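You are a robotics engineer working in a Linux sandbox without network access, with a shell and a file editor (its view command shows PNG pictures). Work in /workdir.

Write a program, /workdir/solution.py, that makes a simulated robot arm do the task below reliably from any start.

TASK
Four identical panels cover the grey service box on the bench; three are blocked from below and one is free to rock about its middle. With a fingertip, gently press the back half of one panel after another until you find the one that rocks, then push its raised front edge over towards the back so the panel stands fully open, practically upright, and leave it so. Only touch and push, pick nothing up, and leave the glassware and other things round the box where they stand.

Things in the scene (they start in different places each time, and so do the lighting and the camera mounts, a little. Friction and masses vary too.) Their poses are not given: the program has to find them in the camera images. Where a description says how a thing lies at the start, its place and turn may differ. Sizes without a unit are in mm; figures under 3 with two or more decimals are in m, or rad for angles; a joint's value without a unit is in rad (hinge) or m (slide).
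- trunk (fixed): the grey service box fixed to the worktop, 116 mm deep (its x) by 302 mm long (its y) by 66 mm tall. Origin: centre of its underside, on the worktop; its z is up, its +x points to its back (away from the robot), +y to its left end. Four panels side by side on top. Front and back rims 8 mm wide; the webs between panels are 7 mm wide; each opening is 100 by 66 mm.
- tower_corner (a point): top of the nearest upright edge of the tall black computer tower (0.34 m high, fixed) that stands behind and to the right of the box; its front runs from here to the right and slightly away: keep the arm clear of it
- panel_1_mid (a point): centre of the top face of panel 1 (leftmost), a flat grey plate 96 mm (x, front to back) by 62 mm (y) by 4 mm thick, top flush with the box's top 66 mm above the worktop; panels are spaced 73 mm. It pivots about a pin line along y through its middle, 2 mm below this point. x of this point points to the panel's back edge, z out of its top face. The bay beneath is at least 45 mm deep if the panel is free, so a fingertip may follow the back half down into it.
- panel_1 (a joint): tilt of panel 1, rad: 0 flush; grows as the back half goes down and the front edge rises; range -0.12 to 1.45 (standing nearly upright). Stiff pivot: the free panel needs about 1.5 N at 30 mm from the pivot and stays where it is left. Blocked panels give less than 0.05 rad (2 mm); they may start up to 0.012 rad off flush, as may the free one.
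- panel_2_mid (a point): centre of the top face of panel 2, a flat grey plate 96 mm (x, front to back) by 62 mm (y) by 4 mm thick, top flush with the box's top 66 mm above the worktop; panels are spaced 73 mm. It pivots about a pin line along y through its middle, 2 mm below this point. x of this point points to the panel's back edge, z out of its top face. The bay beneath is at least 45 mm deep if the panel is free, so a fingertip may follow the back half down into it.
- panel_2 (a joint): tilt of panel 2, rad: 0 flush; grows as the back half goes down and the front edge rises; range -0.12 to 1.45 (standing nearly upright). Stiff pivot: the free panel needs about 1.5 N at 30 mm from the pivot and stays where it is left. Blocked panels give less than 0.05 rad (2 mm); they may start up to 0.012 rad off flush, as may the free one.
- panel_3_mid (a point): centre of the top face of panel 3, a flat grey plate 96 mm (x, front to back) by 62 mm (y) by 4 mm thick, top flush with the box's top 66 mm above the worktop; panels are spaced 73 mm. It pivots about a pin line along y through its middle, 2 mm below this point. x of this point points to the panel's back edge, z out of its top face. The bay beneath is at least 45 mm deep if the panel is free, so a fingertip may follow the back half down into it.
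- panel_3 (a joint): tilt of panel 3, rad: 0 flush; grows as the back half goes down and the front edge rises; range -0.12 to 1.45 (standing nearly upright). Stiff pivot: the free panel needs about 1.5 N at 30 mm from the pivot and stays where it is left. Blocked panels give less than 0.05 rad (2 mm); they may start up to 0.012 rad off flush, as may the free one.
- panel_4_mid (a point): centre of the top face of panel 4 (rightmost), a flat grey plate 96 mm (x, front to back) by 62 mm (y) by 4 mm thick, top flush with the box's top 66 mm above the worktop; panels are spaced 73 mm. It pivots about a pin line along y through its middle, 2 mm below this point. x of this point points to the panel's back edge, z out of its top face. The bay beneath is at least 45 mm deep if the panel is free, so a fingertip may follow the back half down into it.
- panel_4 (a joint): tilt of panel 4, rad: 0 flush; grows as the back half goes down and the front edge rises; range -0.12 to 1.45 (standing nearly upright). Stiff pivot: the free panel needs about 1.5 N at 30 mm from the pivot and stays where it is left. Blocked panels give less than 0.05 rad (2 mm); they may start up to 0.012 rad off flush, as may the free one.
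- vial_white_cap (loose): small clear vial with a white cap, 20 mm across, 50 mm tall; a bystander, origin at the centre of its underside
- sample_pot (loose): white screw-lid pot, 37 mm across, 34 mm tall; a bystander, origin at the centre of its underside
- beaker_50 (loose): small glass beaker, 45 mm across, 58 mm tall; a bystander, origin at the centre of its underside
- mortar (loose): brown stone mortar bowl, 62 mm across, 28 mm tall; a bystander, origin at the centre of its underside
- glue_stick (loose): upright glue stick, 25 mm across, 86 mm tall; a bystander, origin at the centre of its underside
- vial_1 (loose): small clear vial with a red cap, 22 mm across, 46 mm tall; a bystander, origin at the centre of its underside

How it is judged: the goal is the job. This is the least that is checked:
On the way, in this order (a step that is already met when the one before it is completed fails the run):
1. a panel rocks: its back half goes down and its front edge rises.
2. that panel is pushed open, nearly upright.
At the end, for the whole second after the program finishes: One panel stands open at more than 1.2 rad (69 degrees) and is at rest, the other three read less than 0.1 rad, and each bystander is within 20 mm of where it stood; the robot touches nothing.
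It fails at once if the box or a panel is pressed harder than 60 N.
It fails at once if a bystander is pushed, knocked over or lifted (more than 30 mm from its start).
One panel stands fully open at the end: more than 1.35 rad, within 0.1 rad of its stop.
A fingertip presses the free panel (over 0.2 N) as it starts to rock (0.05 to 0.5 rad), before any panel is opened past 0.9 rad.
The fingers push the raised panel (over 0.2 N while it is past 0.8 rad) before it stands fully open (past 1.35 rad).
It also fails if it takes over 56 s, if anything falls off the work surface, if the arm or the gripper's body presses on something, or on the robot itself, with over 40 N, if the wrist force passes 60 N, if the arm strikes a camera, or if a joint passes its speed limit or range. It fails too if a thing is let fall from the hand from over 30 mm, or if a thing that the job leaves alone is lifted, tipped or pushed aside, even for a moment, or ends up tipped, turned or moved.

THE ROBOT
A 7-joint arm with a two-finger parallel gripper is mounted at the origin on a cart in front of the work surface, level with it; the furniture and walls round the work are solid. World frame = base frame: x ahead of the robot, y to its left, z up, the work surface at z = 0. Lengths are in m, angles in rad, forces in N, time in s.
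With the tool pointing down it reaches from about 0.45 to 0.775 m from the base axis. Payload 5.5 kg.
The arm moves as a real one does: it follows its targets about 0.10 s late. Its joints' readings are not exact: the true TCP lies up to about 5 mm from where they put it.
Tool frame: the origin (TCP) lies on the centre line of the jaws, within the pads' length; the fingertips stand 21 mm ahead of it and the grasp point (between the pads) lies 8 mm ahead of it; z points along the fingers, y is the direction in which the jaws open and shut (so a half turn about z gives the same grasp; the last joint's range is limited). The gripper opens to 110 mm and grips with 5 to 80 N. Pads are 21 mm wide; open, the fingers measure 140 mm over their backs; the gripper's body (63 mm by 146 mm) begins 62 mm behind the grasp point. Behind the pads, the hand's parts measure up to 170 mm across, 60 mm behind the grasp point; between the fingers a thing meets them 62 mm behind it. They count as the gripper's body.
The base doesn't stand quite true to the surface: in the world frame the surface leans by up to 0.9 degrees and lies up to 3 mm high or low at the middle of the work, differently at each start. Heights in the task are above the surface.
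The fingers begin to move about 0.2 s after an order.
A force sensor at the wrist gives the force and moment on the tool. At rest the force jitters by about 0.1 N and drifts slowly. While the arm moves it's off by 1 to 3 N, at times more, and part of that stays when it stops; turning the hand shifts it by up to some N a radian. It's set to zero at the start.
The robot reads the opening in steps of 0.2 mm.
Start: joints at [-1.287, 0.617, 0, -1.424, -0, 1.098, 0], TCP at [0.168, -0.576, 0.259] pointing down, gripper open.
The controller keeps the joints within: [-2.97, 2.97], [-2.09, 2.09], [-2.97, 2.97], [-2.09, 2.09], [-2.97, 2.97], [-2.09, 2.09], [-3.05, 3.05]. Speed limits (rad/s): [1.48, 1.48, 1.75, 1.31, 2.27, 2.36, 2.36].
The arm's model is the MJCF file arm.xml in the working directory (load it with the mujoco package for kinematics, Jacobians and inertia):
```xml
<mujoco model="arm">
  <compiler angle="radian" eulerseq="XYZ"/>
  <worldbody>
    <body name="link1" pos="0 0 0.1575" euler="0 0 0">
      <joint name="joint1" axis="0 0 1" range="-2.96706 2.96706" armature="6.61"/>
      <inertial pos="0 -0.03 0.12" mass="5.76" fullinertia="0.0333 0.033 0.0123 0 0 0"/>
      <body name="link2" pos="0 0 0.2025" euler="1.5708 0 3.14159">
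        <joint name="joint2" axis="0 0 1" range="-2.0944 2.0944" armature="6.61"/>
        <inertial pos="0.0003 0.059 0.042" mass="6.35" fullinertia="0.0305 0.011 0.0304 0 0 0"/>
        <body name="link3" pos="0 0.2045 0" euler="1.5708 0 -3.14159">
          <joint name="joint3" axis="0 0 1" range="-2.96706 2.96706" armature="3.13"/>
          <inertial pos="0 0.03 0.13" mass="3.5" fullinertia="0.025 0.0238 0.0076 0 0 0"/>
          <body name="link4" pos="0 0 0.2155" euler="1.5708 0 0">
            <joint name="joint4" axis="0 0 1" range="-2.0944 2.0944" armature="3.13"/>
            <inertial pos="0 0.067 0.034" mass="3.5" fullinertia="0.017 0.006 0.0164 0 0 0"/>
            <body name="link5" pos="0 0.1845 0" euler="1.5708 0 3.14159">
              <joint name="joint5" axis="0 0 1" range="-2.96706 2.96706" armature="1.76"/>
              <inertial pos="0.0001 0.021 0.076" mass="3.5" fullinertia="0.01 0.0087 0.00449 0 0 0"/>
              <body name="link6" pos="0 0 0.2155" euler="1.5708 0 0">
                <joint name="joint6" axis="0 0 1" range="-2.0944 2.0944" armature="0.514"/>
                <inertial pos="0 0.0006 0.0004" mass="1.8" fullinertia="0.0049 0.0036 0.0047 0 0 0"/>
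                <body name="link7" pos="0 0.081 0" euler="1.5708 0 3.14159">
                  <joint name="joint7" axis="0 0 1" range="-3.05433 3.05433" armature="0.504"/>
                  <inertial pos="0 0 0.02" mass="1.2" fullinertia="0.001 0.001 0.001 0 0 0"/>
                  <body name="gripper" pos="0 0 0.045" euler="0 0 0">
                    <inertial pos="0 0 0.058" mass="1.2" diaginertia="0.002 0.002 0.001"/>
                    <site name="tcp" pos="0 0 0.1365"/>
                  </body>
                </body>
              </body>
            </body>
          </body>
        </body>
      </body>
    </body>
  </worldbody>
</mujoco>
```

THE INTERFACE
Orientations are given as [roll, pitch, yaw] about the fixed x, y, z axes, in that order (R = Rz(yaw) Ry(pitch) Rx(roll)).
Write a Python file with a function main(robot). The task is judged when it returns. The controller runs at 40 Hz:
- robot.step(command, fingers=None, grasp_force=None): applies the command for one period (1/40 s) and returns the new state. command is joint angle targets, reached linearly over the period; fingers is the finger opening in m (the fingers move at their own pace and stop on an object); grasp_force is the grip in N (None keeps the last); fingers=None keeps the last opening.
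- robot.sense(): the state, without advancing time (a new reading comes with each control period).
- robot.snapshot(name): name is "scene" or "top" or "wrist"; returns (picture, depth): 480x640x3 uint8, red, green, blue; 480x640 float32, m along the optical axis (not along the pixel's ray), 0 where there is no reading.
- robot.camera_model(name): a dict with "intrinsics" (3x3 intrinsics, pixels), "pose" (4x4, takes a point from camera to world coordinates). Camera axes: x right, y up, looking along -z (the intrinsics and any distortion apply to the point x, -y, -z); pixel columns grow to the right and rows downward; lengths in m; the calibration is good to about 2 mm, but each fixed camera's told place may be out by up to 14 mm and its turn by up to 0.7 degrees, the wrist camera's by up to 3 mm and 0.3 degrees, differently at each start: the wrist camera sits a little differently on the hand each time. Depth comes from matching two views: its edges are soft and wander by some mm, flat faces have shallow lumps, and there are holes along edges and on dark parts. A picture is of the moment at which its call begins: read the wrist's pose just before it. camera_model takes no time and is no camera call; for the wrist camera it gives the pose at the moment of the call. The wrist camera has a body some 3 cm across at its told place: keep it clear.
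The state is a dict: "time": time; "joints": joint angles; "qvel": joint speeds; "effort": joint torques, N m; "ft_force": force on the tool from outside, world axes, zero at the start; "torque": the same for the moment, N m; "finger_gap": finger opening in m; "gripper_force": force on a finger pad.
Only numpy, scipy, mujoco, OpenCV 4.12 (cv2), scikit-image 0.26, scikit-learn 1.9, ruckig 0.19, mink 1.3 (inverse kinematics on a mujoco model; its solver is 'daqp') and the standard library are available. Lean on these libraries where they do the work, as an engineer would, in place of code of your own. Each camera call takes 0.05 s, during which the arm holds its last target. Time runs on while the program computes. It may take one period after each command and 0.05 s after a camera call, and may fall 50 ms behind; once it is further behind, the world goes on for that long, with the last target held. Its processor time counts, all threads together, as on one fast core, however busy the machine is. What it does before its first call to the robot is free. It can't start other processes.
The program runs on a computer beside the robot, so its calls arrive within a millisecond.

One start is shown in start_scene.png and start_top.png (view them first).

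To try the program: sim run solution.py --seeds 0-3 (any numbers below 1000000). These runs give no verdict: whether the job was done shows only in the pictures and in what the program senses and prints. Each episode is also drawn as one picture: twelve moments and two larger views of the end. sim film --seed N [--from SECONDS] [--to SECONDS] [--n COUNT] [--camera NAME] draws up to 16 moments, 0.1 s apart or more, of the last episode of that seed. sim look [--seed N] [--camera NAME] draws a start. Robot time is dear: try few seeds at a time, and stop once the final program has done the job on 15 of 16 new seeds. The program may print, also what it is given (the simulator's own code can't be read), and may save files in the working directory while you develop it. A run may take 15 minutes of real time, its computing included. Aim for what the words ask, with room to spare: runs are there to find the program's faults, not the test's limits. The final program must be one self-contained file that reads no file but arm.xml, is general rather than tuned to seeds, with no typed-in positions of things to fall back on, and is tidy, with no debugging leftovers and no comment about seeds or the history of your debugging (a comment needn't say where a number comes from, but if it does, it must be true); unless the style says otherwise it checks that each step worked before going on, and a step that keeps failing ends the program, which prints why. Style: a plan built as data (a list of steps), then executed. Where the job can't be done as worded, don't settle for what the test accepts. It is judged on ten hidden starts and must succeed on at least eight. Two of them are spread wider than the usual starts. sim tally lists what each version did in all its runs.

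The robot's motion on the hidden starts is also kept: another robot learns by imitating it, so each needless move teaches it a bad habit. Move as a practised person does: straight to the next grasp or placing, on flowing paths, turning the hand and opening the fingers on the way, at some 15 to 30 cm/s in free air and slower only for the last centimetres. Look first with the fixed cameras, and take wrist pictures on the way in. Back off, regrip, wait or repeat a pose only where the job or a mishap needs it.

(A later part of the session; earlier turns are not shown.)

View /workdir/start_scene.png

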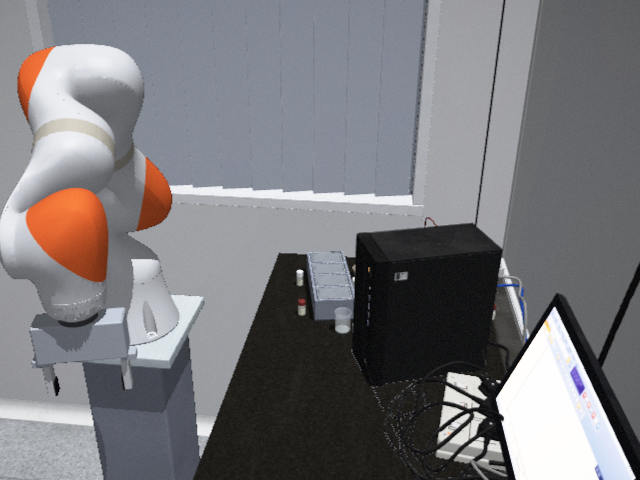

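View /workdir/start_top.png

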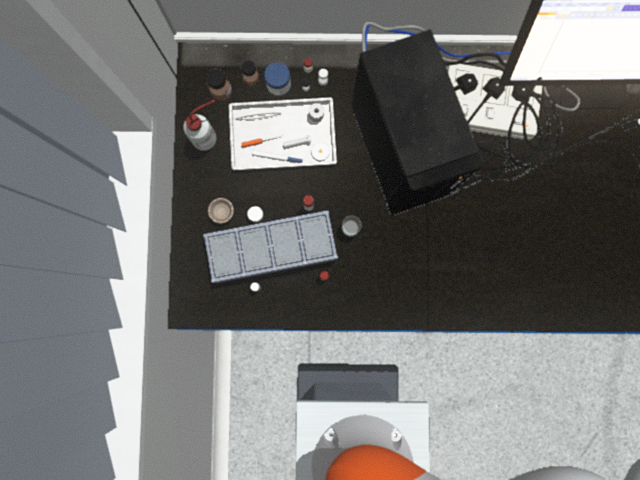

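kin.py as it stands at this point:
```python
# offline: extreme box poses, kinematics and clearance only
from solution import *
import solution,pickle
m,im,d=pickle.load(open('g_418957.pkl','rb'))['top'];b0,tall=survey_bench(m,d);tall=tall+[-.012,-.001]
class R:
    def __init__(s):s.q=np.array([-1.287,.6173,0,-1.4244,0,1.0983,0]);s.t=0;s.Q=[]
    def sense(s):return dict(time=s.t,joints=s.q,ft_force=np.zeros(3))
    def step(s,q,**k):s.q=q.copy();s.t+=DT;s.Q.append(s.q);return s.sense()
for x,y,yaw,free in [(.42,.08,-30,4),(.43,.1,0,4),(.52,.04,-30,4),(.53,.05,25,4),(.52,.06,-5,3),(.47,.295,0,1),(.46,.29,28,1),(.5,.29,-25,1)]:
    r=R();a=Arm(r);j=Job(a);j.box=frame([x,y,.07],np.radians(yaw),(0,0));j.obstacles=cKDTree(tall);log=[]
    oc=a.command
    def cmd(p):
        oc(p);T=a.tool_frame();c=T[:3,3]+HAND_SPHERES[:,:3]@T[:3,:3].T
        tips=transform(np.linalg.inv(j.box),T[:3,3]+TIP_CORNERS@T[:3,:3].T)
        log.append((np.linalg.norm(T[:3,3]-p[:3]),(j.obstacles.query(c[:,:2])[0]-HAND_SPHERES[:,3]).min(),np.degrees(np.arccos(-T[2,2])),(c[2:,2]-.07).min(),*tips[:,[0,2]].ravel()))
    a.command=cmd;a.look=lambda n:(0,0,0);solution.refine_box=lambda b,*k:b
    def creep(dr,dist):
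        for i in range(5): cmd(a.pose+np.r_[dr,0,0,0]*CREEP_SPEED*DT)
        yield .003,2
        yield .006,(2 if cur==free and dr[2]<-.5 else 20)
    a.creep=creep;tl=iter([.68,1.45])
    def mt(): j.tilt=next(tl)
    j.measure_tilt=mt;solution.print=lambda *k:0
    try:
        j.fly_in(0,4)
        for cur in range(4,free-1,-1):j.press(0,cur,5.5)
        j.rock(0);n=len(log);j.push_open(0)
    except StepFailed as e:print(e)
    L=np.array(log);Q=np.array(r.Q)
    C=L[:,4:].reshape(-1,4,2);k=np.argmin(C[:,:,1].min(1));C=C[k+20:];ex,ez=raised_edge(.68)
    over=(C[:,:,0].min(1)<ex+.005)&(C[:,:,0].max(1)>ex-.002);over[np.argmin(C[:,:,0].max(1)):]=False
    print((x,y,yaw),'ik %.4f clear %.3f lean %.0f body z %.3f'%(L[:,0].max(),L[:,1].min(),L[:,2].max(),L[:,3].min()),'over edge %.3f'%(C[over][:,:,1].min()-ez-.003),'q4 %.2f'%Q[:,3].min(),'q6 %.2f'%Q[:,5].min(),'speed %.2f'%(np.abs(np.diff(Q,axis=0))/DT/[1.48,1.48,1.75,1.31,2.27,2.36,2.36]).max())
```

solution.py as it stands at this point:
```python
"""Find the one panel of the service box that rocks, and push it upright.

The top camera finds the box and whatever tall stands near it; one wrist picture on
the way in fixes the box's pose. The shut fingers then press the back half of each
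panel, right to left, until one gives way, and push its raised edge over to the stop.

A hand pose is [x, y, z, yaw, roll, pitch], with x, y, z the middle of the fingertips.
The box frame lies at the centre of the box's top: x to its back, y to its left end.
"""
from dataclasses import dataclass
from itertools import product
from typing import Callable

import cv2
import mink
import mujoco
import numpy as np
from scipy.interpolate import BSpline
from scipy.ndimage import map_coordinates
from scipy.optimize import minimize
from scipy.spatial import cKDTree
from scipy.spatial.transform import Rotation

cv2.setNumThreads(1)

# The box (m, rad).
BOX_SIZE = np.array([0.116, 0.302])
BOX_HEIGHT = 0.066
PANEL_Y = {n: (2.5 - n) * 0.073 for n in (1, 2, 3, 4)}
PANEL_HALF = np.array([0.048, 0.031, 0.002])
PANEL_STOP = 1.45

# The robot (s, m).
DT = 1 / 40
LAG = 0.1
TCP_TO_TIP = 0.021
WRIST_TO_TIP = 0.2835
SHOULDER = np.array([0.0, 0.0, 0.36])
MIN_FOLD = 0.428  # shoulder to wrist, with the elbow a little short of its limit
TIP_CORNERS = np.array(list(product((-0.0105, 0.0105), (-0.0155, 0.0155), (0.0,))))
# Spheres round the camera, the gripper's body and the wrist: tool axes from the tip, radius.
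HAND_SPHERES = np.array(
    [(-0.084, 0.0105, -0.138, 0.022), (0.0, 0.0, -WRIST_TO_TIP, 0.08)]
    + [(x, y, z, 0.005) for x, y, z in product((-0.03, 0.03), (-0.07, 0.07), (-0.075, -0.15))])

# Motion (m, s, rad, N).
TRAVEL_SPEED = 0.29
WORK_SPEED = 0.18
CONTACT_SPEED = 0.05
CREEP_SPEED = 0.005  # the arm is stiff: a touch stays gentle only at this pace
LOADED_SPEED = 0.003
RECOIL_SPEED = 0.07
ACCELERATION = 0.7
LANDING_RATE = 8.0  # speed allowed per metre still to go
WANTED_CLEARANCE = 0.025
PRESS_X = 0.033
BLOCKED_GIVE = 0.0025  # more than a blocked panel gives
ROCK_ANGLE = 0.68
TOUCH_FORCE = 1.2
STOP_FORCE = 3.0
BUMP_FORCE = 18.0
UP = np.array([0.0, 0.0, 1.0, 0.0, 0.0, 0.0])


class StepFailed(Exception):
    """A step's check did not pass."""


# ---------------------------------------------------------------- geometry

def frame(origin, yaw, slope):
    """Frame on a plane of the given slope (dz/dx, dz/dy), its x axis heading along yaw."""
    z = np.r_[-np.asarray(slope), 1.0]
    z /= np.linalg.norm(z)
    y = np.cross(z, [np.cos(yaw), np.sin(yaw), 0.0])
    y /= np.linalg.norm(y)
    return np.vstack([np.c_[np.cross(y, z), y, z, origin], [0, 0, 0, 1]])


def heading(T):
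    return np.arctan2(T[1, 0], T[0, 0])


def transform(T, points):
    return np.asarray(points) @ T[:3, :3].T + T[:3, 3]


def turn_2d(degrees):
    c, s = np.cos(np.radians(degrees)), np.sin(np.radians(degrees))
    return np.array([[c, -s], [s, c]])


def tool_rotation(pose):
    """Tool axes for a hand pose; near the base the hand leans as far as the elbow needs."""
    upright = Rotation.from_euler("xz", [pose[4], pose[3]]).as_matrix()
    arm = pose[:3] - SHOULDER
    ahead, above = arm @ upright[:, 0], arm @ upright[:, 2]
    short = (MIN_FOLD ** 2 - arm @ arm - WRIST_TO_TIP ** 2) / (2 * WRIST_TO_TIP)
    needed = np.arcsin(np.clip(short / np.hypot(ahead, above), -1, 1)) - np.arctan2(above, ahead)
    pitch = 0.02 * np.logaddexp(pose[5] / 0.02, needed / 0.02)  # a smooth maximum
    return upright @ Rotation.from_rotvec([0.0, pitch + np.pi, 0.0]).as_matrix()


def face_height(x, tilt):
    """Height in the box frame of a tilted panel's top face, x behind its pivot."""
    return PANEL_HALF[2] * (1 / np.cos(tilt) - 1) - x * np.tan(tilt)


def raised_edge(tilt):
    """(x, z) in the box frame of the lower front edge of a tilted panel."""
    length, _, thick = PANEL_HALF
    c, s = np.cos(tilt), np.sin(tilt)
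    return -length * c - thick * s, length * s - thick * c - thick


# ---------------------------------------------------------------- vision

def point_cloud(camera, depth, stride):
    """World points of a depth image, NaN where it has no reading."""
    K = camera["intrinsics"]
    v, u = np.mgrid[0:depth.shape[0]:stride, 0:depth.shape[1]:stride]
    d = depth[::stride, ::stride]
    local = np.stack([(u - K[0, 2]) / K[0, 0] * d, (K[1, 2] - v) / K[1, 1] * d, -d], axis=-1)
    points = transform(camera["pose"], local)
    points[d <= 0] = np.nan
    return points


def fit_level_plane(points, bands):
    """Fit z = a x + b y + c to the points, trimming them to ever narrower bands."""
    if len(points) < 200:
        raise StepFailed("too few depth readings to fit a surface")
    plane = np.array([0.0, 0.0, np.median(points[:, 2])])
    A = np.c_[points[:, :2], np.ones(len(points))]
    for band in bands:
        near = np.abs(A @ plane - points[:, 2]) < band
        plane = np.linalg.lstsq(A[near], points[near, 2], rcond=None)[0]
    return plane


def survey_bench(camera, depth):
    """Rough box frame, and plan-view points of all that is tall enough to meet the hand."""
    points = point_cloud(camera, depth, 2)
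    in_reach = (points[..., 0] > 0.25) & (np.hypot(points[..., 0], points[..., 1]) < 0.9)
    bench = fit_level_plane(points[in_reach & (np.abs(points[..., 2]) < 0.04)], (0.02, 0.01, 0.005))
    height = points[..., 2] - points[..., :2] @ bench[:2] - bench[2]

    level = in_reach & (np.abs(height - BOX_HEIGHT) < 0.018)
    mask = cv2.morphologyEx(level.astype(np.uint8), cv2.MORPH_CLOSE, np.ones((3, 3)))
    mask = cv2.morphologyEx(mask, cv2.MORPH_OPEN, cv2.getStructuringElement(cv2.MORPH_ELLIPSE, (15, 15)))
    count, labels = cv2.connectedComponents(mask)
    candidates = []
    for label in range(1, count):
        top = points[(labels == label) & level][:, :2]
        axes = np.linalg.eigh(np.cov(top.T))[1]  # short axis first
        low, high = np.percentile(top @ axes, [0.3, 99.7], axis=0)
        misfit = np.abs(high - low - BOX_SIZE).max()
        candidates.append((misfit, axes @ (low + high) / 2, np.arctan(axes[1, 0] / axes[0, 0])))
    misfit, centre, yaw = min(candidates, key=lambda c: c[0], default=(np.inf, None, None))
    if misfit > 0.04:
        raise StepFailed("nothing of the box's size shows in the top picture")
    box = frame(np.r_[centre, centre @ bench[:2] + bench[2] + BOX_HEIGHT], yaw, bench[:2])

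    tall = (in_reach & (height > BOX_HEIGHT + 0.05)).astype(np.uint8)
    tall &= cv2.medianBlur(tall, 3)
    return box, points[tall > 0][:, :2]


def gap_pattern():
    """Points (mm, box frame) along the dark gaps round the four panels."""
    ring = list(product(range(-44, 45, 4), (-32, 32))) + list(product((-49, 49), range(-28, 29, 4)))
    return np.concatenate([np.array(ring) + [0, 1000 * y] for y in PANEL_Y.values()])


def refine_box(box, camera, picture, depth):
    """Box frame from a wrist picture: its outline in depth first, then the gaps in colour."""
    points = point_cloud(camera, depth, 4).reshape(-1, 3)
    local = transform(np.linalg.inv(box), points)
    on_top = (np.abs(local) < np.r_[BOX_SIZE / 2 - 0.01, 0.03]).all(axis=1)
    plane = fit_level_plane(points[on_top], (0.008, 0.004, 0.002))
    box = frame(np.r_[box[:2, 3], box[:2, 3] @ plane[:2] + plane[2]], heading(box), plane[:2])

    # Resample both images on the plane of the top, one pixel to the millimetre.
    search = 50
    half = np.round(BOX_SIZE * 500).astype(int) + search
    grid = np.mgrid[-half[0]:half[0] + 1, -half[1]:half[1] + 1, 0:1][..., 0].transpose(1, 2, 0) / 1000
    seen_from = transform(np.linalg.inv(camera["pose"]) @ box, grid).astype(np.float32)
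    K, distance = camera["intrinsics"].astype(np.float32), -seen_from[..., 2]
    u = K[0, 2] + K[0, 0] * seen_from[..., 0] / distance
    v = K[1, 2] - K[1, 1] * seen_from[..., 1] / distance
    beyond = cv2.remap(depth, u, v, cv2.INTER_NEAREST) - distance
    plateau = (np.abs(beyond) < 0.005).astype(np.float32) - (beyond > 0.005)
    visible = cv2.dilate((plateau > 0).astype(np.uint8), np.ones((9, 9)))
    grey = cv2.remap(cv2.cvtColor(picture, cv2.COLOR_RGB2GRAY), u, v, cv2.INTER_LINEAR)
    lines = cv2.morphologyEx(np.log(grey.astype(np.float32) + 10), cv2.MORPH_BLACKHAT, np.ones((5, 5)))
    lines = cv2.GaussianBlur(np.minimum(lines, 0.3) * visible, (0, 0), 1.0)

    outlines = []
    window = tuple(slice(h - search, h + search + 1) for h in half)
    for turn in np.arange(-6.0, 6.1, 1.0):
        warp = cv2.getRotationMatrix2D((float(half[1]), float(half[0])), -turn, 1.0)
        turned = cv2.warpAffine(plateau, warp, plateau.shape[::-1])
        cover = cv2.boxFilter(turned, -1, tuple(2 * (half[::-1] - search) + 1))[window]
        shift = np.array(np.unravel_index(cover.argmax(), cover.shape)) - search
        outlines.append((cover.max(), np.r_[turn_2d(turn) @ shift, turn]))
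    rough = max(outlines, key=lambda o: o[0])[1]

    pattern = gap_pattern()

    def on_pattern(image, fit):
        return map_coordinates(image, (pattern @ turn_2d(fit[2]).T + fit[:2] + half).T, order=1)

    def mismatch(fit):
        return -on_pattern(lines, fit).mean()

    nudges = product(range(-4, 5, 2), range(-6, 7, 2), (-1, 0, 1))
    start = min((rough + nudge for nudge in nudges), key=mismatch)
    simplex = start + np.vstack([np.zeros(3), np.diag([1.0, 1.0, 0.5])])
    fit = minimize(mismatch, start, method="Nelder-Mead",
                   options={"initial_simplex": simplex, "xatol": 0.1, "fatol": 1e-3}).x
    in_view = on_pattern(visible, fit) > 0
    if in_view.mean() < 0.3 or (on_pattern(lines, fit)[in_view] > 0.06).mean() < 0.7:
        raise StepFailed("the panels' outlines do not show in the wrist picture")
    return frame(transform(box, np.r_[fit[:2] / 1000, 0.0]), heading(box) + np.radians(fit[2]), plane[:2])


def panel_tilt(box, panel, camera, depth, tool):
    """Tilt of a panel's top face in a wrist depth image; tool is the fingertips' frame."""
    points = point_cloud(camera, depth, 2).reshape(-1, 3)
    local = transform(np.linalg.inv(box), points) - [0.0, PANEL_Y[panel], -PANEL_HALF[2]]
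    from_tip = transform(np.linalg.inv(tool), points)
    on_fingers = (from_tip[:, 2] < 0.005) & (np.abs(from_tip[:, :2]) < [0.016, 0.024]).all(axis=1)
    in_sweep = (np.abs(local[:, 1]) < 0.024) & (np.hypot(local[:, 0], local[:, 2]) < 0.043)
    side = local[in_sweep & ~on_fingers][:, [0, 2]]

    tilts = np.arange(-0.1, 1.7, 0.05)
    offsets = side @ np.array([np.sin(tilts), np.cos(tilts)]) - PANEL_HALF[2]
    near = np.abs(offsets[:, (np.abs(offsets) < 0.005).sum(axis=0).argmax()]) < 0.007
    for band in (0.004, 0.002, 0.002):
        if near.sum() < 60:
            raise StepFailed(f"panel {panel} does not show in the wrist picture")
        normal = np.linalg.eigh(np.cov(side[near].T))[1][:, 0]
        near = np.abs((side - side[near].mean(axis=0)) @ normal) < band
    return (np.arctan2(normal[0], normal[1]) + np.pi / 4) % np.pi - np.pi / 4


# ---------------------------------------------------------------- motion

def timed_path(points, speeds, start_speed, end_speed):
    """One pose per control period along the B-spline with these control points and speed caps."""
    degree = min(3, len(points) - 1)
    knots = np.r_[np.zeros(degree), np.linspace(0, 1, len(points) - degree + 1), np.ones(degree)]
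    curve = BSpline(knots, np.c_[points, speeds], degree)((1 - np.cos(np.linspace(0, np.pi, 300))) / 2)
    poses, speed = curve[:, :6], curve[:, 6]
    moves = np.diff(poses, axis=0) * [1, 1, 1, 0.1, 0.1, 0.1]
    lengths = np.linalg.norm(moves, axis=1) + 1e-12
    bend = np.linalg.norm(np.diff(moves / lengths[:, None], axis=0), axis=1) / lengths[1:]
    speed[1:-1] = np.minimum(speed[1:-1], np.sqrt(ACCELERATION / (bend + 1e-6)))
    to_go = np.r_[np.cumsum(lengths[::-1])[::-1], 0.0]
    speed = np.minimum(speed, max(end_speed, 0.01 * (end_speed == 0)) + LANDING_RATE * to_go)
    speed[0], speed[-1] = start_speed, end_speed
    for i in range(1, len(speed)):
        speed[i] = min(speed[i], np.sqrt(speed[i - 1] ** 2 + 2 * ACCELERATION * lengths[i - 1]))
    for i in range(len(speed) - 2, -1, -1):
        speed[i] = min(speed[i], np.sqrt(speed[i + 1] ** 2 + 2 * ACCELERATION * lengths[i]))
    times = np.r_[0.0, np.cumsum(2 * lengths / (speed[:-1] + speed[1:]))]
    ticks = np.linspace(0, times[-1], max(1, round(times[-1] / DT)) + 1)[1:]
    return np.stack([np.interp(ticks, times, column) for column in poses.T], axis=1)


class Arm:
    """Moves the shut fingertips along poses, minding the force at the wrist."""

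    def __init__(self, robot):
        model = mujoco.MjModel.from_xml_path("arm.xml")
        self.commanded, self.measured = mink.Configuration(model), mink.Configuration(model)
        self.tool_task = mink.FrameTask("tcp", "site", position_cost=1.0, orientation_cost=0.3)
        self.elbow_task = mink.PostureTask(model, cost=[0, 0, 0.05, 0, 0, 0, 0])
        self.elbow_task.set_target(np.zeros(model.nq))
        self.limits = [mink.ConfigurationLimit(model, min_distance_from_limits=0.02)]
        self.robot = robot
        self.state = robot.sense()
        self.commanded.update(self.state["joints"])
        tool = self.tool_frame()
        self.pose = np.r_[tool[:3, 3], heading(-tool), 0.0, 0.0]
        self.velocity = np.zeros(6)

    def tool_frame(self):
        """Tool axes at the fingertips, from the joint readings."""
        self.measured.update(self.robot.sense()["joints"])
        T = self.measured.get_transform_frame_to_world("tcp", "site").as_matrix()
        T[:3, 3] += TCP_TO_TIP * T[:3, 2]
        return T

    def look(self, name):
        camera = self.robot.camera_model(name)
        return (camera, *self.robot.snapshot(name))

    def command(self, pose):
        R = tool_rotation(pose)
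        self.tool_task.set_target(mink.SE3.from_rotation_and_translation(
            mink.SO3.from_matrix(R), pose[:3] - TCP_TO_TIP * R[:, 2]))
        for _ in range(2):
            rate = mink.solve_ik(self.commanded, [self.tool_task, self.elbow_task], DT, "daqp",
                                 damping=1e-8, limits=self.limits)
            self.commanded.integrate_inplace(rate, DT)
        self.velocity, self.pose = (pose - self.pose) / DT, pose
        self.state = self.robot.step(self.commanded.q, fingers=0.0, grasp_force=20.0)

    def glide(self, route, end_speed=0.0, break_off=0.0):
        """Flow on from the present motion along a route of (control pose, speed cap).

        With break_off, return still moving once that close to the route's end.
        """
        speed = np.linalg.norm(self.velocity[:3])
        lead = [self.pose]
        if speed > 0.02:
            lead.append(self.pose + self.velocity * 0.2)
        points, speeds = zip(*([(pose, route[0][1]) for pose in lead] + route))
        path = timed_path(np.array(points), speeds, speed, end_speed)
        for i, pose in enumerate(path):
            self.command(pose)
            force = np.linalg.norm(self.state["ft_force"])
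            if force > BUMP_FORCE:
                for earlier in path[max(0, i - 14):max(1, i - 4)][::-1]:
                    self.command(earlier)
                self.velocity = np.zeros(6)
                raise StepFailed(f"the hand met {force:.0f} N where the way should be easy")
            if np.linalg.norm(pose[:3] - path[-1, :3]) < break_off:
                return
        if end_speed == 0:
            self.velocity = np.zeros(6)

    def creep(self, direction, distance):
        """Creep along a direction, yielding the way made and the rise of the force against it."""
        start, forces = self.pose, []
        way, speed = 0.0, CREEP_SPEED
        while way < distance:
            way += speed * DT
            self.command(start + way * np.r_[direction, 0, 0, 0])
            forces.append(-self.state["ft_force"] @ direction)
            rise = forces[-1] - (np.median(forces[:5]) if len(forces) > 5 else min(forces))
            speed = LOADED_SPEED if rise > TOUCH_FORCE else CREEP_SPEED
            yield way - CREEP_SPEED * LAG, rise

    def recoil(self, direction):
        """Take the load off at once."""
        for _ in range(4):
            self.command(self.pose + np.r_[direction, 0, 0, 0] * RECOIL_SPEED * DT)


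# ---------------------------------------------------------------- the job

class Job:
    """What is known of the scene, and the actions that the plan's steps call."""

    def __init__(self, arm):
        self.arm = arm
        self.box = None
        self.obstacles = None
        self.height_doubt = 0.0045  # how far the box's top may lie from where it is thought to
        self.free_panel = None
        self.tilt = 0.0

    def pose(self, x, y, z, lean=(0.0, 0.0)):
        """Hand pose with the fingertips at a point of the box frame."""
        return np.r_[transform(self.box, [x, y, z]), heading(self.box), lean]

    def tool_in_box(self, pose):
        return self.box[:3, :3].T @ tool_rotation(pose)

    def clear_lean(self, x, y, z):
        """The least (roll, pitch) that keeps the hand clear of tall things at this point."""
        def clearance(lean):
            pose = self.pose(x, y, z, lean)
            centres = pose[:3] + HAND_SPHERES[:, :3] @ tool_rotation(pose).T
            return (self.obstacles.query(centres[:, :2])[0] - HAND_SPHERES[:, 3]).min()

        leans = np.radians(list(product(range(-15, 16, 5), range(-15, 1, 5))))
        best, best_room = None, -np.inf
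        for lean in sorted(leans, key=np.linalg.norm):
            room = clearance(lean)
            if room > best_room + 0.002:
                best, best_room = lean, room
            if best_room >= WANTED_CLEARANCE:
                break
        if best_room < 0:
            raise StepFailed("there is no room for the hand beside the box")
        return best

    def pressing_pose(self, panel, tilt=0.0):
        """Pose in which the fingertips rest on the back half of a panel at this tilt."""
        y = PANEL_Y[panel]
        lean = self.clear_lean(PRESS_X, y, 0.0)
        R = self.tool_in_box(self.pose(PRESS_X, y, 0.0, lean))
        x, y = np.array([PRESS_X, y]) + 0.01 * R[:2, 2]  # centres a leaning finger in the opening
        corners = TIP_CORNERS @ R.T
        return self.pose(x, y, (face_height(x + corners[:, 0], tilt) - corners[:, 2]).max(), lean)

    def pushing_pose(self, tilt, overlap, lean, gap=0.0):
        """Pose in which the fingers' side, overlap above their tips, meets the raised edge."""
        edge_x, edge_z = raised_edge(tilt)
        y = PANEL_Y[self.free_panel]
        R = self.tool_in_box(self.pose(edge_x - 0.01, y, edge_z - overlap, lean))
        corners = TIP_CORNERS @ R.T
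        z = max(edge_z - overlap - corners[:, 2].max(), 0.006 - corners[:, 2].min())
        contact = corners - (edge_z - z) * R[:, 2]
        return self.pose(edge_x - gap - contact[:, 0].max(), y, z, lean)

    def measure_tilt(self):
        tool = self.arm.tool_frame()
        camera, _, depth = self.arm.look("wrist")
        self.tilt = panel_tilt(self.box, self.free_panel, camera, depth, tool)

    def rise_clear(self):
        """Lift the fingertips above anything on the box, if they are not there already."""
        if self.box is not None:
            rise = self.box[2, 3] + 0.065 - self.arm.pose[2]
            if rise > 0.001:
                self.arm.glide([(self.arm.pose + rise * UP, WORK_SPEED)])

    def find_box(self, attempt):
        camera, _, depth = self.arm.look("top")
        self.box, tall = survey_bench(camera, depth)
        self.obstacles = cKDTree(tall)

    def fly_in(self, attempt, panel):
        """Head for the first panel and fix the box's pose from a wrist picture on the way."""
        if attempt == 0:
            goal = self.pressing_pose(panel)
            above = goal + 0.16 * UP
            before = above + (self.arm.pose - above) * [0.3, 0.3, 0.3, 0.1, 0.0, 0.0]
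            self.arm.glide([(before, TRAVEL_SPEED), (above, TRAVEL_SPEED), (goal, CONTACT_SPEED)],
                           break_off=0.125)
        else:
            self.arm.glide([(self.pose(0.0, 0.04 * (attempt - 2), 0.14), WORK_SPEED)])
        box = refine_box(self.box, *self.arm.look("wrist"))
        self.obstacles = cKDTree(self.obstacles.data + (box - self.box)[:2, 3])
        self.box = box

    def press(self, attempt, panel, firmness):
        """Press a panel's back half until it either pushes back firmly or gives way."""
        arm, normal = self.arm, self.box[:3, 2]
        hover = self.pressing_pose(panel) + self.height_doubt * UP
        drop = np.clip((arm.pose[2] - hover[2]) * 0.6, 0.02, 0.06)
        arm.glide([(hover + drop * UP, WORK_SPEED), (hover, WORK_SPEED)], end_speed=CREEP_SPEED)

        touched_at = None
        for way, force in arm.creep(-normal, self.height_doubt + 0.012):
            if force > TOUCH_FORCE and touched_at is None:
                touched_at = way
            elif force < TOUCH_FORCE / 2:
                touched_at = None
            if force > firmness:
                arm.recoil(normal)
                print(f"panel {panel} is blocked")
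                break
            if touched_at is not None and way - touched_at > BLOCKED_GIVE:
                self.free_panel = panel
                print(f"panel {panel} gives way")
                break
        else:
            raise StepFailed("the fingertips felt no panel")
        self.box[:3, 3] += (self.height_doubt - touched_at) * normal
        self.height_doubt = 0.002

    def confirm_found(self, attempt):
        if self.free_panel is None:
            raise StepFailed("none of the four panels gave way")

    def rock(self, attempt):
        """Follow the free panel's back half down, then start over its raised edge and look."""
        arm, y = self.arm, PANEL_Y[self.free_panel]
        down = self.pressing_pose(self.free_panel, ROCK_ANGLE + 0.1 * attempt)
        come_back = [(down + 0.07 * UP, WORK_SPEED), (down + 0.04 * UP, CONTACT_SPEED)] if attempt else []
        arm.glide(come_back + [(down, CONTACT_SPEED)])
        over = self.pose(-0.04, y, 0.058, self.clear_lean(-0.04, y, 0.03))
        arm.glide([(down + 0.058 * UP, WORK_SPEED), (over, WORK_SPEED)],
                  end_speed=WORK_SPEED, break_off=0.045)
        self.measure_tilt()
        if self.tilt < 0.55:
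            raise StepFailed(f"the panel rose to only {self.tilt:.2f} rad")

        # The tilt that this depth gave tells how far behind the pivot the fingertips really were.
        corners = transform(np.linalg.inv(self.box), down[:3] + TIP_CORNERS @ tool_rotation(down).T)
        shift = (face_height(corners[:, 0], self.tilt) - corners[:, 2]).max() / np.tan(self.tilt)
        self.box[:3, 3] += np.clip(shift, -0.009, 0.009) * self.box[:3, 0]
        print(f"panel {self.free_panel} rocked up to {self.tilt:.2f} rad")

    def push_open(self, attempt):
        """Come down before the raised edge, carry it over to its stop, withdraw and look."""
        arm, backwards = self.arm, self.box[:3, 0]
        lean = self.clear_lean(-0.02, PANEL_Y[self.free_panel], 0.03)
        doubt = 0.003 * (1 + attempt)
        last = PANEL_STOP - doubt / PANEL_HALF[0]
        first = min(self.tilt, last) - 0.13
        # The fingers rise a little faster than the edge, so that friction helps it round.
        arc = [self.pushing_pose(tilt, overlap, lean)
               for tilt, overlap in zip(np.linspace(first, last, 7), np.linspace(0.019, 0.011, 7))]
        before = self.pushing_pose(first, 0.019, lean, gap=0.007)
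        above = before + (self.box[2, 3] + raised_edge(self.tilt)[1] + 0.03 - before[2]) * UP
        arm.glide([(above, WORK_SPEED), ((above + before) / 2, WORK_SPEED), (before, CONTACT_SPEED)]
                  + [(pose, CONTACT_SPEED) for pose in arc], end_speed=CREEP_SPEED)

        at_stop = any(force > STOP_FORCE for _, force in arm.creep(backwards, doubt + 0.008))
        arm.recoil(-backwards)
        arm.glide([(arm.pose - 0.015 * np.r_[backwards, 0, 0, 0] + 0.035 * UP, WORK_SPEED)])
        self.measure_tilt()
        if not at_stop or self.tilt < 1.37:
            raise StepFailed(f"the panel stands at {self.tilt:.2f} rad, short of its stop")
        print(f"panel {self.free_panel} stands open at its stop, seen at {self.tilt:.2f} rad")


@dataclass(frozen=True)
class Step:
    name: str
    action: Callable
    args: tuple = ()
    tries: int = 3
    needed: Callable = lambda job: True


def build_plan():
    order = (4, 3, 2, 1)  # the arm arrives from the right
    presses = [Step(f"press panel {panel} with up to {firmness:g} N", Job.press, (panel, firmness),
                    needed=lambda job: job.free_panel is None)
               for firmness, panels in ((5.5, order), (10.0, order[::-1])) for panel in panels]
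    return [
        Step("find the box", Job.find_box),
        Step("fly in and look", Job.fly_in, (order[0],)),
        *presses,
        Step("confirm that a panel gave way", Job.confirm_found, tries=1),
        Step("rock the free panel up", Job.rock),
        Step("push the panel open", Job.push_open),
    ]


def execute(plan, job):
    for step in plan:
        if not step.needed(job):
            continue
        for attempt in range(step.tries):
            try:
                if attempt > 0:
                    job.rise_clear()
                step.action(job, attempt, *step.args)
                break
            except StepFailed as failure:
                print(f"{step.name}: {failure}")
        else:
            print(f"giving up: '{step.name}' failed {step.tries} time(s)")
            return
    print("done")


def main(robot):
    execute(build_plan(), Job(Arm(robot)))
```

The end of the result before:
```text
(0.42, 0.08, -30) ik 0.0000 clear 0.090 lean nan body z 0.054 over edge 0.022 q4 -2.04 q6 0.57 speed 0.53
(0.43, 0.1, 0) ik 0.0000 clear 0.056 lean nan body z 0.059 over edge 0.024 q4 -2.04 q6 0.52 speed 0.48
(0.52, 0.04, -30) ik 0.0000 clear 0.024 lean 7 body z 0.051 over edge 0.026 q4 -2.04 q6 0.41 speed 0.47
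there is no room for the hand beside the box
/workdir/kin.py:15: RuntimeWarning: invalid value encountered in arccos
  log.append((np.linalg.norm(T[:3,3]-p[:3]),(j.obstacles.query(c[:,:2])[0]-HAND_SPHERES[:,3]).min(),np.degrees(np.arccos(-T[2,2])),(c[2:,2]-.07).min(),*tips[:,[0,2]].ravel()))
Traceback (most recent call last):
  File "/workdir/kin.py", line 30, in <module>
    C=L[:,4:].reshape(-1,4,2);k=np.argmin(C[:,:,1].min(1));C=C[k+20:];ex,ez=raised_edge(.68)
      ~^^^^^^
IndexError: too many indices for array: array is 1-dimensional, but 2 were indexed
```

```bash
cd /workdir; sed -i 's/self.box\[:3, 3\] += np.clip(shift/self.box[:3, 3] -= np.clip(shift/' solution.py
sed -i 's/(.53,.05,25,4)/(.49,.08,20,4),(.48,.06,0,4)/; s/np.arccos(-T\[2,2\])/np.arccos(min(1,-T[2,2]))/; s/except StepFailed as e:print(e)/except StepFailed as e:print(x,y,yaw,e);continue/' kin.py; python kin.py
cat solution.py dbg_tail.py > dbg.py; sim run dbg.py --seeds 3-8
```

```text
(0.42, 0.08, -30) ik 0.0000 clear 0.090 lean 28 body z 0.054 over edge 0.022 q4 -2.04 q6 0.57 speed 0.53
(0.43, 0.1, 0) ik 0.0000 clear 0.056 lean 12 body z 0.059 over edge 0.024 q4 -2.04 q6 0.52 speed 0.48
(0.52, 0.04, -30) ik 0.0000 clear 0.024 lean 7 body z 0.051 over edge 0.026 q4 -2.04 q6 0.41 speed 0.47
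(0.49, 0.08, 20) ik 0.0000 clear 0.016 lean 21 body z 0.032 over edge 0.023 q4 -2.04 q6 0.24 speed 0.79
(0.48, 0.06, 0) ik 0.0000 clear 0.007 lean 10 body z 0.048 over edge 0.026 q4 -2.04 q6 0.53 speed 0.44
(0.52, 0.06, -5) ik 0.0000 clear -0.009 lean 16 body z 0.053 over edge 0.026 q4 -1.95 q6 0.56 speed 0.45
(0.47, 0.295, 0) ik 0.0000 clear 0.015 lean 18 body z 0.033 over edge 0.022 q4 -2.04 q6 0.39 speed 0.51
(0.46, 0.29, 28) ik 0.0000 clear 0.019 lean 21 body z 0.029 over edge 0.023 q4 -2.04 q6 0.33 speed 0.67
(0.5, 0.29, -25) ik 0.0000 clear 0.005 lean 15 body z 0.045 over edge 0.023 q4 -2.04 q6 0.53 speed 0.53
seed 3: ran (12.97 s)
  peaks (forces smoothed over 0.04 s; joint_speed as a share of its limit): {'wrist_N': 8.92, 'joint_speed': 0.48}
  printed:
    panel 4 is blocked
    panel 3 gives way
    panel 3 rocked up to 0.75 rad
    panel 3 stands open at its stop, seen at 1.45 rad
    done
    key 393166 box [0.461 0.191 0.066] -7.7 leans [0. 0.] gaps [(2.7, 0.075), (8.3, 0.075)]
     t 3.9 touch 4.4 end 5.2 peak 12.6 [ 0.1 -0.2  1.1  1.3  1.   1.   1.2  1.2  2.1  2.1  2.2  8.8]
     t 6.0 touch 2.0 end 4.6 peak 4.4 [2.4 2.6 2.2 2.3 2.3 2.6 2.4 2.3 2.4 2.3 2.4 2.3]
     t 10.2 touch 3.0 end 3.1 peak 3.7 [0.4 0.2 0.1 0.2 0.5 0.4 0.4 0.1 0.3 0.4 2.2 3.4]
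seed 4: ran (13.47 s)
  peaks (forces smoothed over 0.04 s; joint_speed as a share of its limit): {'wrist_N': 6.64, 'joint_speed': 0.44}
  printed:
    panel 4 is blocked
    panel 3 is blocked
    panel 2 gives way
    panel 2 rocked up to 0.78 rad
    panel 2 stands open at its stop, seen at 1.45 rad
    done
    key 425505 box [0.502 0.139 0.072] 1.3 leans [0. 0.] gaps [(2.7, 0.075), (8.82, 0.075)]
     t 3.7 touch 0.0 end 0.6 peak 6.7 [0.  0.  0.1 1.9 2.1 1.9 1.9 1.8 1.9 1.9 3.7 6.5]
     t 5.0 touch 2.0 end 2.4 peak 9.1 [ 0.2  0.2  0.3  0.1  0.1 -0.2  1.9  2.5  2.4  2.6  3.1  6.8]
     t 6.6 touch 1.8 end 4.3 peak 4.8 [2.5 2.3 2.4 2.5 2.4 2.4 2.2 2.2 2.4 2.2 2.4 2.3]
     t 10.7 touch 2.9 end 3.0 peak 4.2 [0.2 0.3 0.5 0.2 0.5 0.6 0.4 0.5 0.6 1.5 2.8 3.7]
seed 5: ran (11.5 s)
  peaks (forces smoothed over 0.04 s; joint_speed as a share of its limit): {'wrist_N': 4.3, 'joint_speed': 0.49}
  printed:
    panel 4 gives way
    panel 4 rocked up to 0.65 rad
    panel 4 stands open at its stop, seen at 1.46 rad
    done
    key 389633 box [0.451 0.267 0.069] 11.6 leans [0. 0.] gaps [(3.08, 0.075), (6.78, 0.075)]
     t 4.2 touch 3.6 end 6.2 peak 3.6 [1.7 2.  1.8 2.  1.6 1.7 1.8 1.7 2.  1.9 2.1 2.2]
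     t 8.7 touch 3.1 end 3.2 peak 3.7 [0.3 0.4 0.5 0.5 0.5 0.  0.3 0.2 0.4 0.5 2.4 3.4]
seed 6: ran (15.3 s)
  peaks (forces smoothed over 0.04 s; joint_speed as a share of its limit): {'wrist_N': 6.99, 'joint_speed': 0.42}
  printed:
    panel 4 is blocked
    panel 3 is blocked
    panel 2 gives way
    panel 2 rocked up to 0.76 rad
    panel 2 stands open at its stop, seen at 1.45 rad
    done
    key 409928 box [0.539 0.23  0.072] 24.9 leans [0. 0.] gaps [(3.15, 0.075), (10.6, 0.075)]
     t 4.3 touch 6.0 end 6.6 peak 8.5 [0.2 0.2 0.9 2.5 2.  2.1 2.2 2.4 2.2 2.6 5.4 7.5]
     t 6.8 touch 2.0 end 2.5 peak 8.9 [0.3 0.2 0.4 0.1 0.2 2.2 2.4 2.6 2.4 2.4 5.1 7.6]
     t 8.4 touch 1.6 end 4.2 peak 4.9 [2.6 2.5 2.5 2.3 2.4 2.6 2.5 2.5 2.6 2.6 2.7 2.5]
     t 12.5 touch 3.3 end 3.3 peak 3.4 [0.6 0.4 0.1 0.3 0.5 0.5 0.2 0.4 0.4 0.6 1.9 3.1]
seed 7: ran (15.8 s)
  peaks (forces smoothed over 0.04 s; joint_speed as a share of its limit): {'wrist_N': 7.31, 'joint_speed': 0.45}
  printed:
    panel 4 is blocked
    panel 3 is blocked
    panel 2 is blocked
    panel 1 gives way
    panel 1 rocked up to 0.82 rad
    panel 1 stands open at its stop, seen at 1.45 rad
    done
    key 397161 box [0.466 0.139 0.071] 1.6 leans [0. 0.] gaps [(2.65, 0.075), (11.1, 0.075)]
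     t 3.7 touch 4.4 end 4.8 peak 9.0 [0.2 0.3 0.4 0.2 0.4 0.3 2.2 2.3 2.5 2.4 2.8 6.6]
     t 5.8 touch 1.4 end 2.1 peak 9.9 [0.2 0.1 1.4 1.2 1.7 2.  2.3 2.5 2.5 2.4 4.4 7.4]
     t 7.3 touch 1.6 end 2.2 peak 8.3 [ 0.2 -0.2 -0.1  1.5  1.8  1.5  2.1  2.6  2.1  2.5  2.6  6. ]
     t 8.9 touch 1.3 end 3.8 peak 5.7 [3.2 2.9 3.1 3.2 2.8 3.  3.2 3.  2.8 3.2 3.2 2.9]
     t 12.9 touch 3.5 end 3.6 peak 4.1 [0.2 0.3 0.4 0.2 0.3 0.2 0.4 0.2 0.3 1.  2.4 3.5]
seed 8: ran (13.35 s)
  peaks (forces smoothed over 0.04 s; joint_speed as a share of its limit): {'wrist_N': 7.01, 'joint_speed': 0.45}
  printed:
    panel 4 is blocked
    panel 3 gives way
    panel 3 rocked up to 0.73 rad
    panel 3 stands open at its stop, seen at 1.45 rad
    done
    key 395903 box [0.491 0.25  0.068] 17.9 leans [0. 0.] gaps [(3.1, 0.075), (8.6, 0.075)]
     t 4.2 touch 4.1 end 4.9 peak 9.0 [0.1 2.  2.2 2.3 2.4 2.3 2.2 2.2 2.1 2.1 4.9 7.5]
     t 6.4 touch 1.6 end 4.2 peak 4.7 [2.1 2.2 2.4 2.1 2.7 2.5 2.6 2.4 2.2 2.4 2.4 2.5]
     t 10.5 touch 3.3 end 3.4 peak 4.2 [0.3 0.6 0.3 0.1 0.3 0.5 0.5 0.3 0.2 1.4 2.7 3.6]
seed 3 drawn, picture: /workdir/pics/film_15_3.png
seed 4 drawn, picture: /workdir/pics/film_15_4.png
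seed 5 drawn, picture: /workdir/pics/film_15_5.png
seed 6 drawn, picture: /workdir/pics/film_15_6.png
seed 7 drawn, picture: /workdir/pics/film_15_7.png
seed 8 drawn, picture: /workdir/pics/film_15_8.png
6 run
```

```bash
cd /workdir; cat > an.py <<'E'
from solution import *
import pickle,glob
np.set_printoptions(precision=1,suppress=True,linewidth=200)
ims=[]
for f in sorted(glob.glob('runs/*.pkl')):
    L,shots,marks,box=pickle.load(open(f,'rb'));out=[]
    b=shots[1][2]
    for n,t,b0,c,im,d in shots[1:]:
        try: r=refine_box(b0,c,im,d)
        except StepFailed as e: out.append('fail');continue
        out.append(np.r_[transform(np.linalg.inv(box),transform(r,[.03,-.1095,0]))*1e3-[30,-109.5,0],np.degrees(r[:2,2])])
    n,t,b0,c,im,d=shots[1]
    P=transform(np.linalg.inv(t),point_cloud(c,d,1).reshape(-1,3));k=(P[:,2]<-.008)&(P[:,2]>-.04)&(np.abs(P[:,1])>.005)&(np.abs(P[:,1])<.012)&(np.abs(P[:,0])<.03)
    k2=(P[:,2]<-.005)&(P[:,2]>-.012)&(np.abs(P[:,1])<.03)&(np.abs(P[:,0]+.0105)<.006)
    col=d[270:340,340:360]; row=np.median([270+np.argmax((cc>0)&(cc<.18)) for cc in col.T])
    print(f,*out,'side x %.1f'%(np.median(P[k,0])*1e3),'row',row)
    if '425505' in f or '409928' in f:
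        Z=transform(np.linalg.inv(box),point_cloud(c,d,1))[...,2]
        ims.append(np.hstack([im[...,::-1],cv2.applyColorMap(np.nan_to_num(np.clip((Z+.01)/.02*255,0,255)).astype('u1'),cv2.COLORMAP_TURBO)]))
cv2.imwrite('a.png',np.vstack(ims))
E
python an.py; sed -i "s/'over edge/'at',np.argmin(L[:,1]),len(L),'over edge/" kin.py; python kin.py
```

View /workdir/a.png

```text
runs/389633.pkl [ 1.2 -0.  -0.9 -0.2 -0.5] fail fail side x -13.0 row 299.5
runs/393166.pkl [-2.9  0.  -0.1 -0.8 -0.2] [ 0.2 -0.5  0.5 -0.5 -0.3] fail side x -10.9 row 306.0
runs/395903.pkl [-2.  -0.  -0.8  0.1  0.4] [-1.1 -0.5  0.2  0.7  0.6] [-0.3 -0.5 -0.1  0.7  0.5] side x -10.1 row 308.0
runs/397161.pkl [-5.2 -0.  -1.9 -0.  -0.5] fail fail side x -10.8 row 306.0
runs/397652.pkl [-0.   0.  -1.6 -0.5 -0.3] [ 2.  -0.5 -0.9  0.5 -0.1] [ 2.9 -0.5 -1.   0.5 -0.1] side x -8.8 row 311.0
runs/409928.pkl [-3.3  0.   1.1  0.6  0. ] [ 0.6 -0.5  1.7  1.1  0.2] [ 0.  -0.5  1.2  1.3  0.3] side x -11.0 row 308.0
runs/418957.pkl [ 0.   0.   0.6  0.1 -0.5] [ 3.   0.4  0.6  0.3 -0.6] fail side x -9.4 row 310.0
runs/425505.pkl [-3.8 -0.  -4.8  0.7  0.3] [ 0.2 -1.4 -3.6  1.1  0.3] [ 0.  -0.5 -4.2  1.3  0.3] side x -10.8 row 301.0
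runs/427171.pkl [-0.   0.  -0.4  0.7  0.1] fail fail side x -9.6 row 309.0
(0.42, 0.08, -30) ik 0.0000 clear 0.090 lean 28 body z 0.054 at 121 281 over edge 0.022 q4 -2.04 q6 0.57 speed 0.53
(0.43, 0.1, 0) ik 0.0000 clear 0.056 lean 12 body z 0.059 at 99 292 over edge 0.024 q4 -2.04 q6 0.52 speed 0.48
(0.52, 0.04, -30) ik 0.0000 clear 0.024 lean 7 body z 0.051 at 130 287 over edge 0.026 q4 -2.04 q6 0.41 speed 0.47
(0.49, 0.08, 20) ik 0.0000 clear 0.016 lean 21 body z 0.032 at 120 301 over edge 0.023 q4 -2.04 q6 0.24 speed 0.79
(0.48, 0.06, 0) ik 0.0000 clear 0.007 lean 10 body z 0.048 at 97 291 over edge 0.026 q4 -2.04 q6 0.53 speed 0.44
(0.52, 0.06, -5) ik 0.0000 clear -0.009 lean 16 body z 0.053 at 95 337 over edge 0.026 q4 -1.95 q6 0.56 speed 0.45
(0.47, 0.295, 0) ik 0.0000 clear 0.015 lean 18 body z 0.033 at 350 450 over edge 0.022 q4 -2.04 q6 0.39 speed 0.51
(0.46, 0.29, 28) ik 0.0000 clear 0.019 lean 21 body z 0.029 at 343 460 over edge 0.023 q4 -2.04 q6 0.33 speed 0.67
(0.5, 0.29, -25) ik 0.0000 clear 0.005 lean 15 body z 0.045 at 361 444 over edge 0.023 q4 -2.04 q6 0.53 speed 0.53
```

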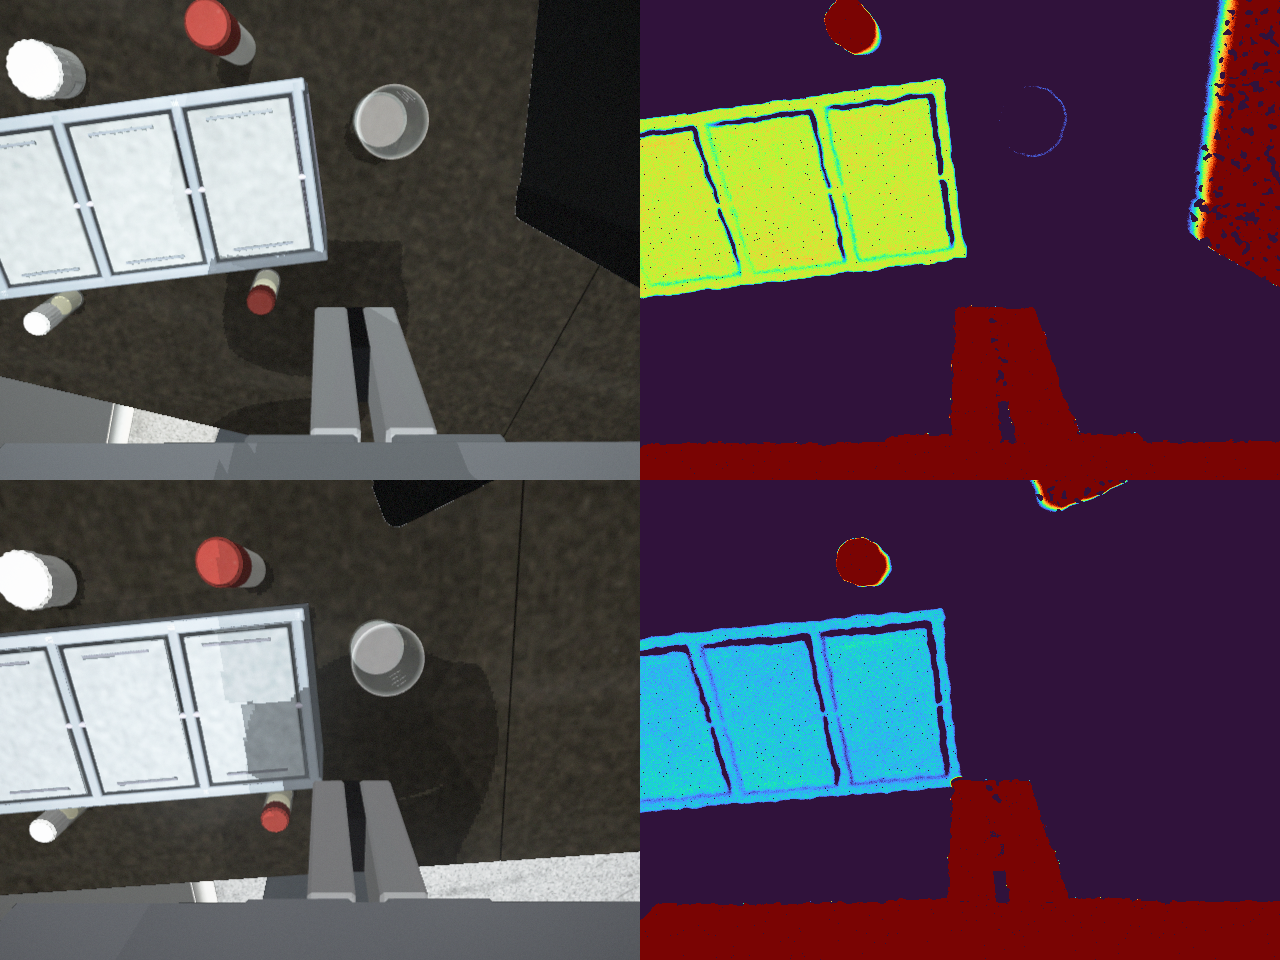

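```bash
cd /workdir; python - <<'E'
s=open('solution.py').read()
def rep(a,b):
    global s
    assert s.count(a)==1,a
    s=s.replace(a,b)
rep("self.height_doubt = 0.0045 ","self.height_doubt = 0.007 ")
a=s.index("    def clear_lean");b=s.index("    def pressing_pose")
s=s[:a]+'''    def clearance(self, poses):
        """Least distance, seen from above, between the hand in these poses and any tall thing."""
        centres = np.array([pose[:3] + HAND_SPHERES[:, :3] @ tool_rotation(pose).T for pose in poses])
        return (self.obstacles.query(centres[..., :2])[0] - HAND_SPHERES[:, 3]).min()

    def first_clear(self, options, poses_of):
        """The first option whose poses leave the wanted clearance, or else the roomiest."""
        best, best_room = None, -np.inf
        for option in options:
            room = self.clearance(poses_of(option))
            if room > best_room + 0.002:
                best, best_room = option, room
            if best_room >= WANTED_CLEARANCE:
                break
        if best_room < 0:
            raise StepFailed("there is no room for the hand beside the box")
        return best

    def clear_lean(self, x, y, z):
        """The least (roll, pitch) that keeps the hand clear with its fingertips at this point."""
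        return self.first_clear(LEANS, lambda lean: [self.pose(x, y, z, lean)])

'''+s[b:]
rep("PRESS_X = 0.033","LEANS = sorted(np.radians(list(product(range(-15, 16, 5), range(-15, 1, 5)))), key=np.linalg.norm)\nPRESS_X = 0.033")
a=s.index("            goal = self.pressing_pose(panel)\n");b=s.index("        else:\n            self.arm.glide([(self.pose(0.0")
s=s[:a]+'''            start, goal = self.arm.pose, self.pressing_pose(panel)
            routes = []
            for berth in (0.0, 0.03, 0.06, 0.09):  # bows the way towards the robot, round the tower
                above = goal + [-berth, 0.0, 0.16, 0.0, 0.0, 0.0]
                before = above + (start - above) * [0.3, 0.3, 0.3, 0.1, 0.0, 0.0]
                routes.append([(before, TRAVEL_SPEED), (above, TRAVEL_SPEED), (goal, CONTACT_SPEED)])
            route = self.first_clear(routes, lambda route: self.arm.path(route)[::3])
            self.arm.glide(route, break_off=0.125)
'''+s[b:]
a=s.index("    def glide(");b=s.index("        for i, pose in enumerate(path)")
s=s[:a]+'''    def path(self, route, end_speed=0.0):
        """Poses that flow on from the present motion along a route of (control pose, speed cap)."""
        speed = np.linalg.norm(self.velocity[:3])
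        lead = [self.pose]
        if speed > 0.02:
            lead.append(self.pose + self.velocity * 0.2)
        points, speeds = zip(*([(pose, route[0][1]) for pose in lead] + route))
        return timed_path(np.array(points), speeds, speed, end_speed)

    def glide(self, route, end_speed=0.0, break_off=0.0):
        """Follow a route; with break_off, return still moving once that close to its end."""
        path = self.path(route, end_speed)
'''+s[b:]
a=s.index("        touched_at = None\n        for way");b=s.index("    def confirm_found")
s=s[:a]+'''        touched_at, blocked = None, False
        for way, force in arm.creep(-normal, self.height_doubt + 0.012):
            if force > TOUCH_FORCE and touched_at is None:
                touched_at = way
            elif force < TOUCH_FORCE / 2:
                touched_at = None
            blocked = force > firmness
            if blocked or (touched_at is not None and way - touched_at > BLOCKED_GIVE):
                break
        if blocked:
            arm.recoil(normal)
        else:
            self.free_panel = panel
        if touched_at is not None:
            self.box[:3, 3] += (self.height_doubt - touched_at) * normal
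            self.height_doubt = 0.002
        print(f"panel {panel}", "is blocked" if blocked else "gives way")

'''+s[b:]
rep("max(end_speed, 0.01 * (end_speed == 0))","(end_speed or 0.01)")
open('solution.py','w').write(s)
E
python kin.py
cat > q.py <<'E'
import solution,pickle,glob,numpy as np
src=open('solution.py').read().replace("    if in_view.mean() < 0.3","    print(in_view.mean().round(2),(on_pattern(lines, fit)[in_view] > 0.06).mean().round(2),(fit-rough).round(1),fit.round(1))\n    if in_view.mean() < 0.3").replace("    if misfit > 0.04","    print('misfit',round(misfit,3),end=' ')\n    if misfit > 0.04")
open('/tmp/s2.py','w').write(src);import sys;sys.path.insert(0,'/tmp');import s2
for f in sorted(glob.glob('runs/*.pkl')):
    L,shots,marks,box=pickle.load(open(f,'rb'));s2.survey_bench(shots[0][3],shots[0][5]);s2.refine_box(*shots[1][2:])
E
python q.py
```

```text
(0.42, 0.08, -30) ik 0.0000 clear 0.090 lean 28 body z 0.056 at 126 281 over edge 0.022 q4 -2.04 q6 0.58 speed 0.53
(0.43, 0.1, 0) ik 0.0000 clear 0.056 lean 12 body z 0.061 at 99 292 over edge 0.024 q4 -2.04 q6 0.52 speed 0.48
(0.52, 0.04, -30) ik 0.0000 clear 0.024 lean 7 body z 0.054 at 129 286 over edge 0.026 q4 -2.04 q6 0.42 speed 0.47
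(0.49, 0.08, 20) ik 0.0000 clear 0.016 lean 21 body z 0.035 at 120 301 over edge 0.023 q4 -2.04 q6 0.24 speed 0.77
(0.48, 0.06, 0) ik 0.0000 clear 0.026 lean 10 body z 0.051 at 113 291 over edge 0.026 q4 -2.04 q6 0.54 speed 0.48
(0.52, 0.06, -5) ik 0.0000 clear 0.023 lean 16 body z 0.055 at 109 338 over edge 0.026 q4 -2.03 q6 0.57 speed 0.52
(0.47, 0.295, 0) ik 0.0000 clear 0.015 lean 18 body z 0.036 at 350 450 over edge 0.022 q4 -2.04 q6 0.39 speed 0.51
(0.46, 0.29, 28) ik 0.0000 clear 0.019 lean 21 body z 0.032 at 342 459 over edge 0.023 q4 -2.04 q6 0.33 speed 0.66
(0.5, 0.29, -25) ik 0.0000 clear 0.005 lean 15 body z 0.048 at 361 444 over edge 0.023 q4 -2.04 q6 0.53 speed 0.53
misfit 0.017 0.66 0.95 [-1.1 -2.2  0.9] [-1.1 -3.2  1.9]
misfit 0.012 0.65 0.96 [-1.6 -1.4  0.2] [-4.8 10.5  1.2]
misfit 0.01 0.67 0.95 [-1.  -1.3  1.3] [-1.   3.7  1.3]
misfit 0.012 0.68 0.94 [-1.  -2.5 -0. ] [-10.   -1.5  -0. ]
misfit 0.013 0.73 0.93 [-0.3 -1.2  0.7] [-16.3  -4.2   0.7]
misfit 0.016 0.68 0.94 [-0.7 -1.9  0.6] [0.2 3.1 1.6]
misfit 0.011 0.72 0.93 [-0.9 -2.4  0. ] [-10.8  -5.7   2. ]
misfit 0.015 0.66 0.96 [-1.6 -0.9  1. ] [ 5.4 -7.9  1. ]
misfit 0.007 0.75 0.93 [ 0.  -3.5 -0. ] [  2.  -18.5  -0. ]
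```

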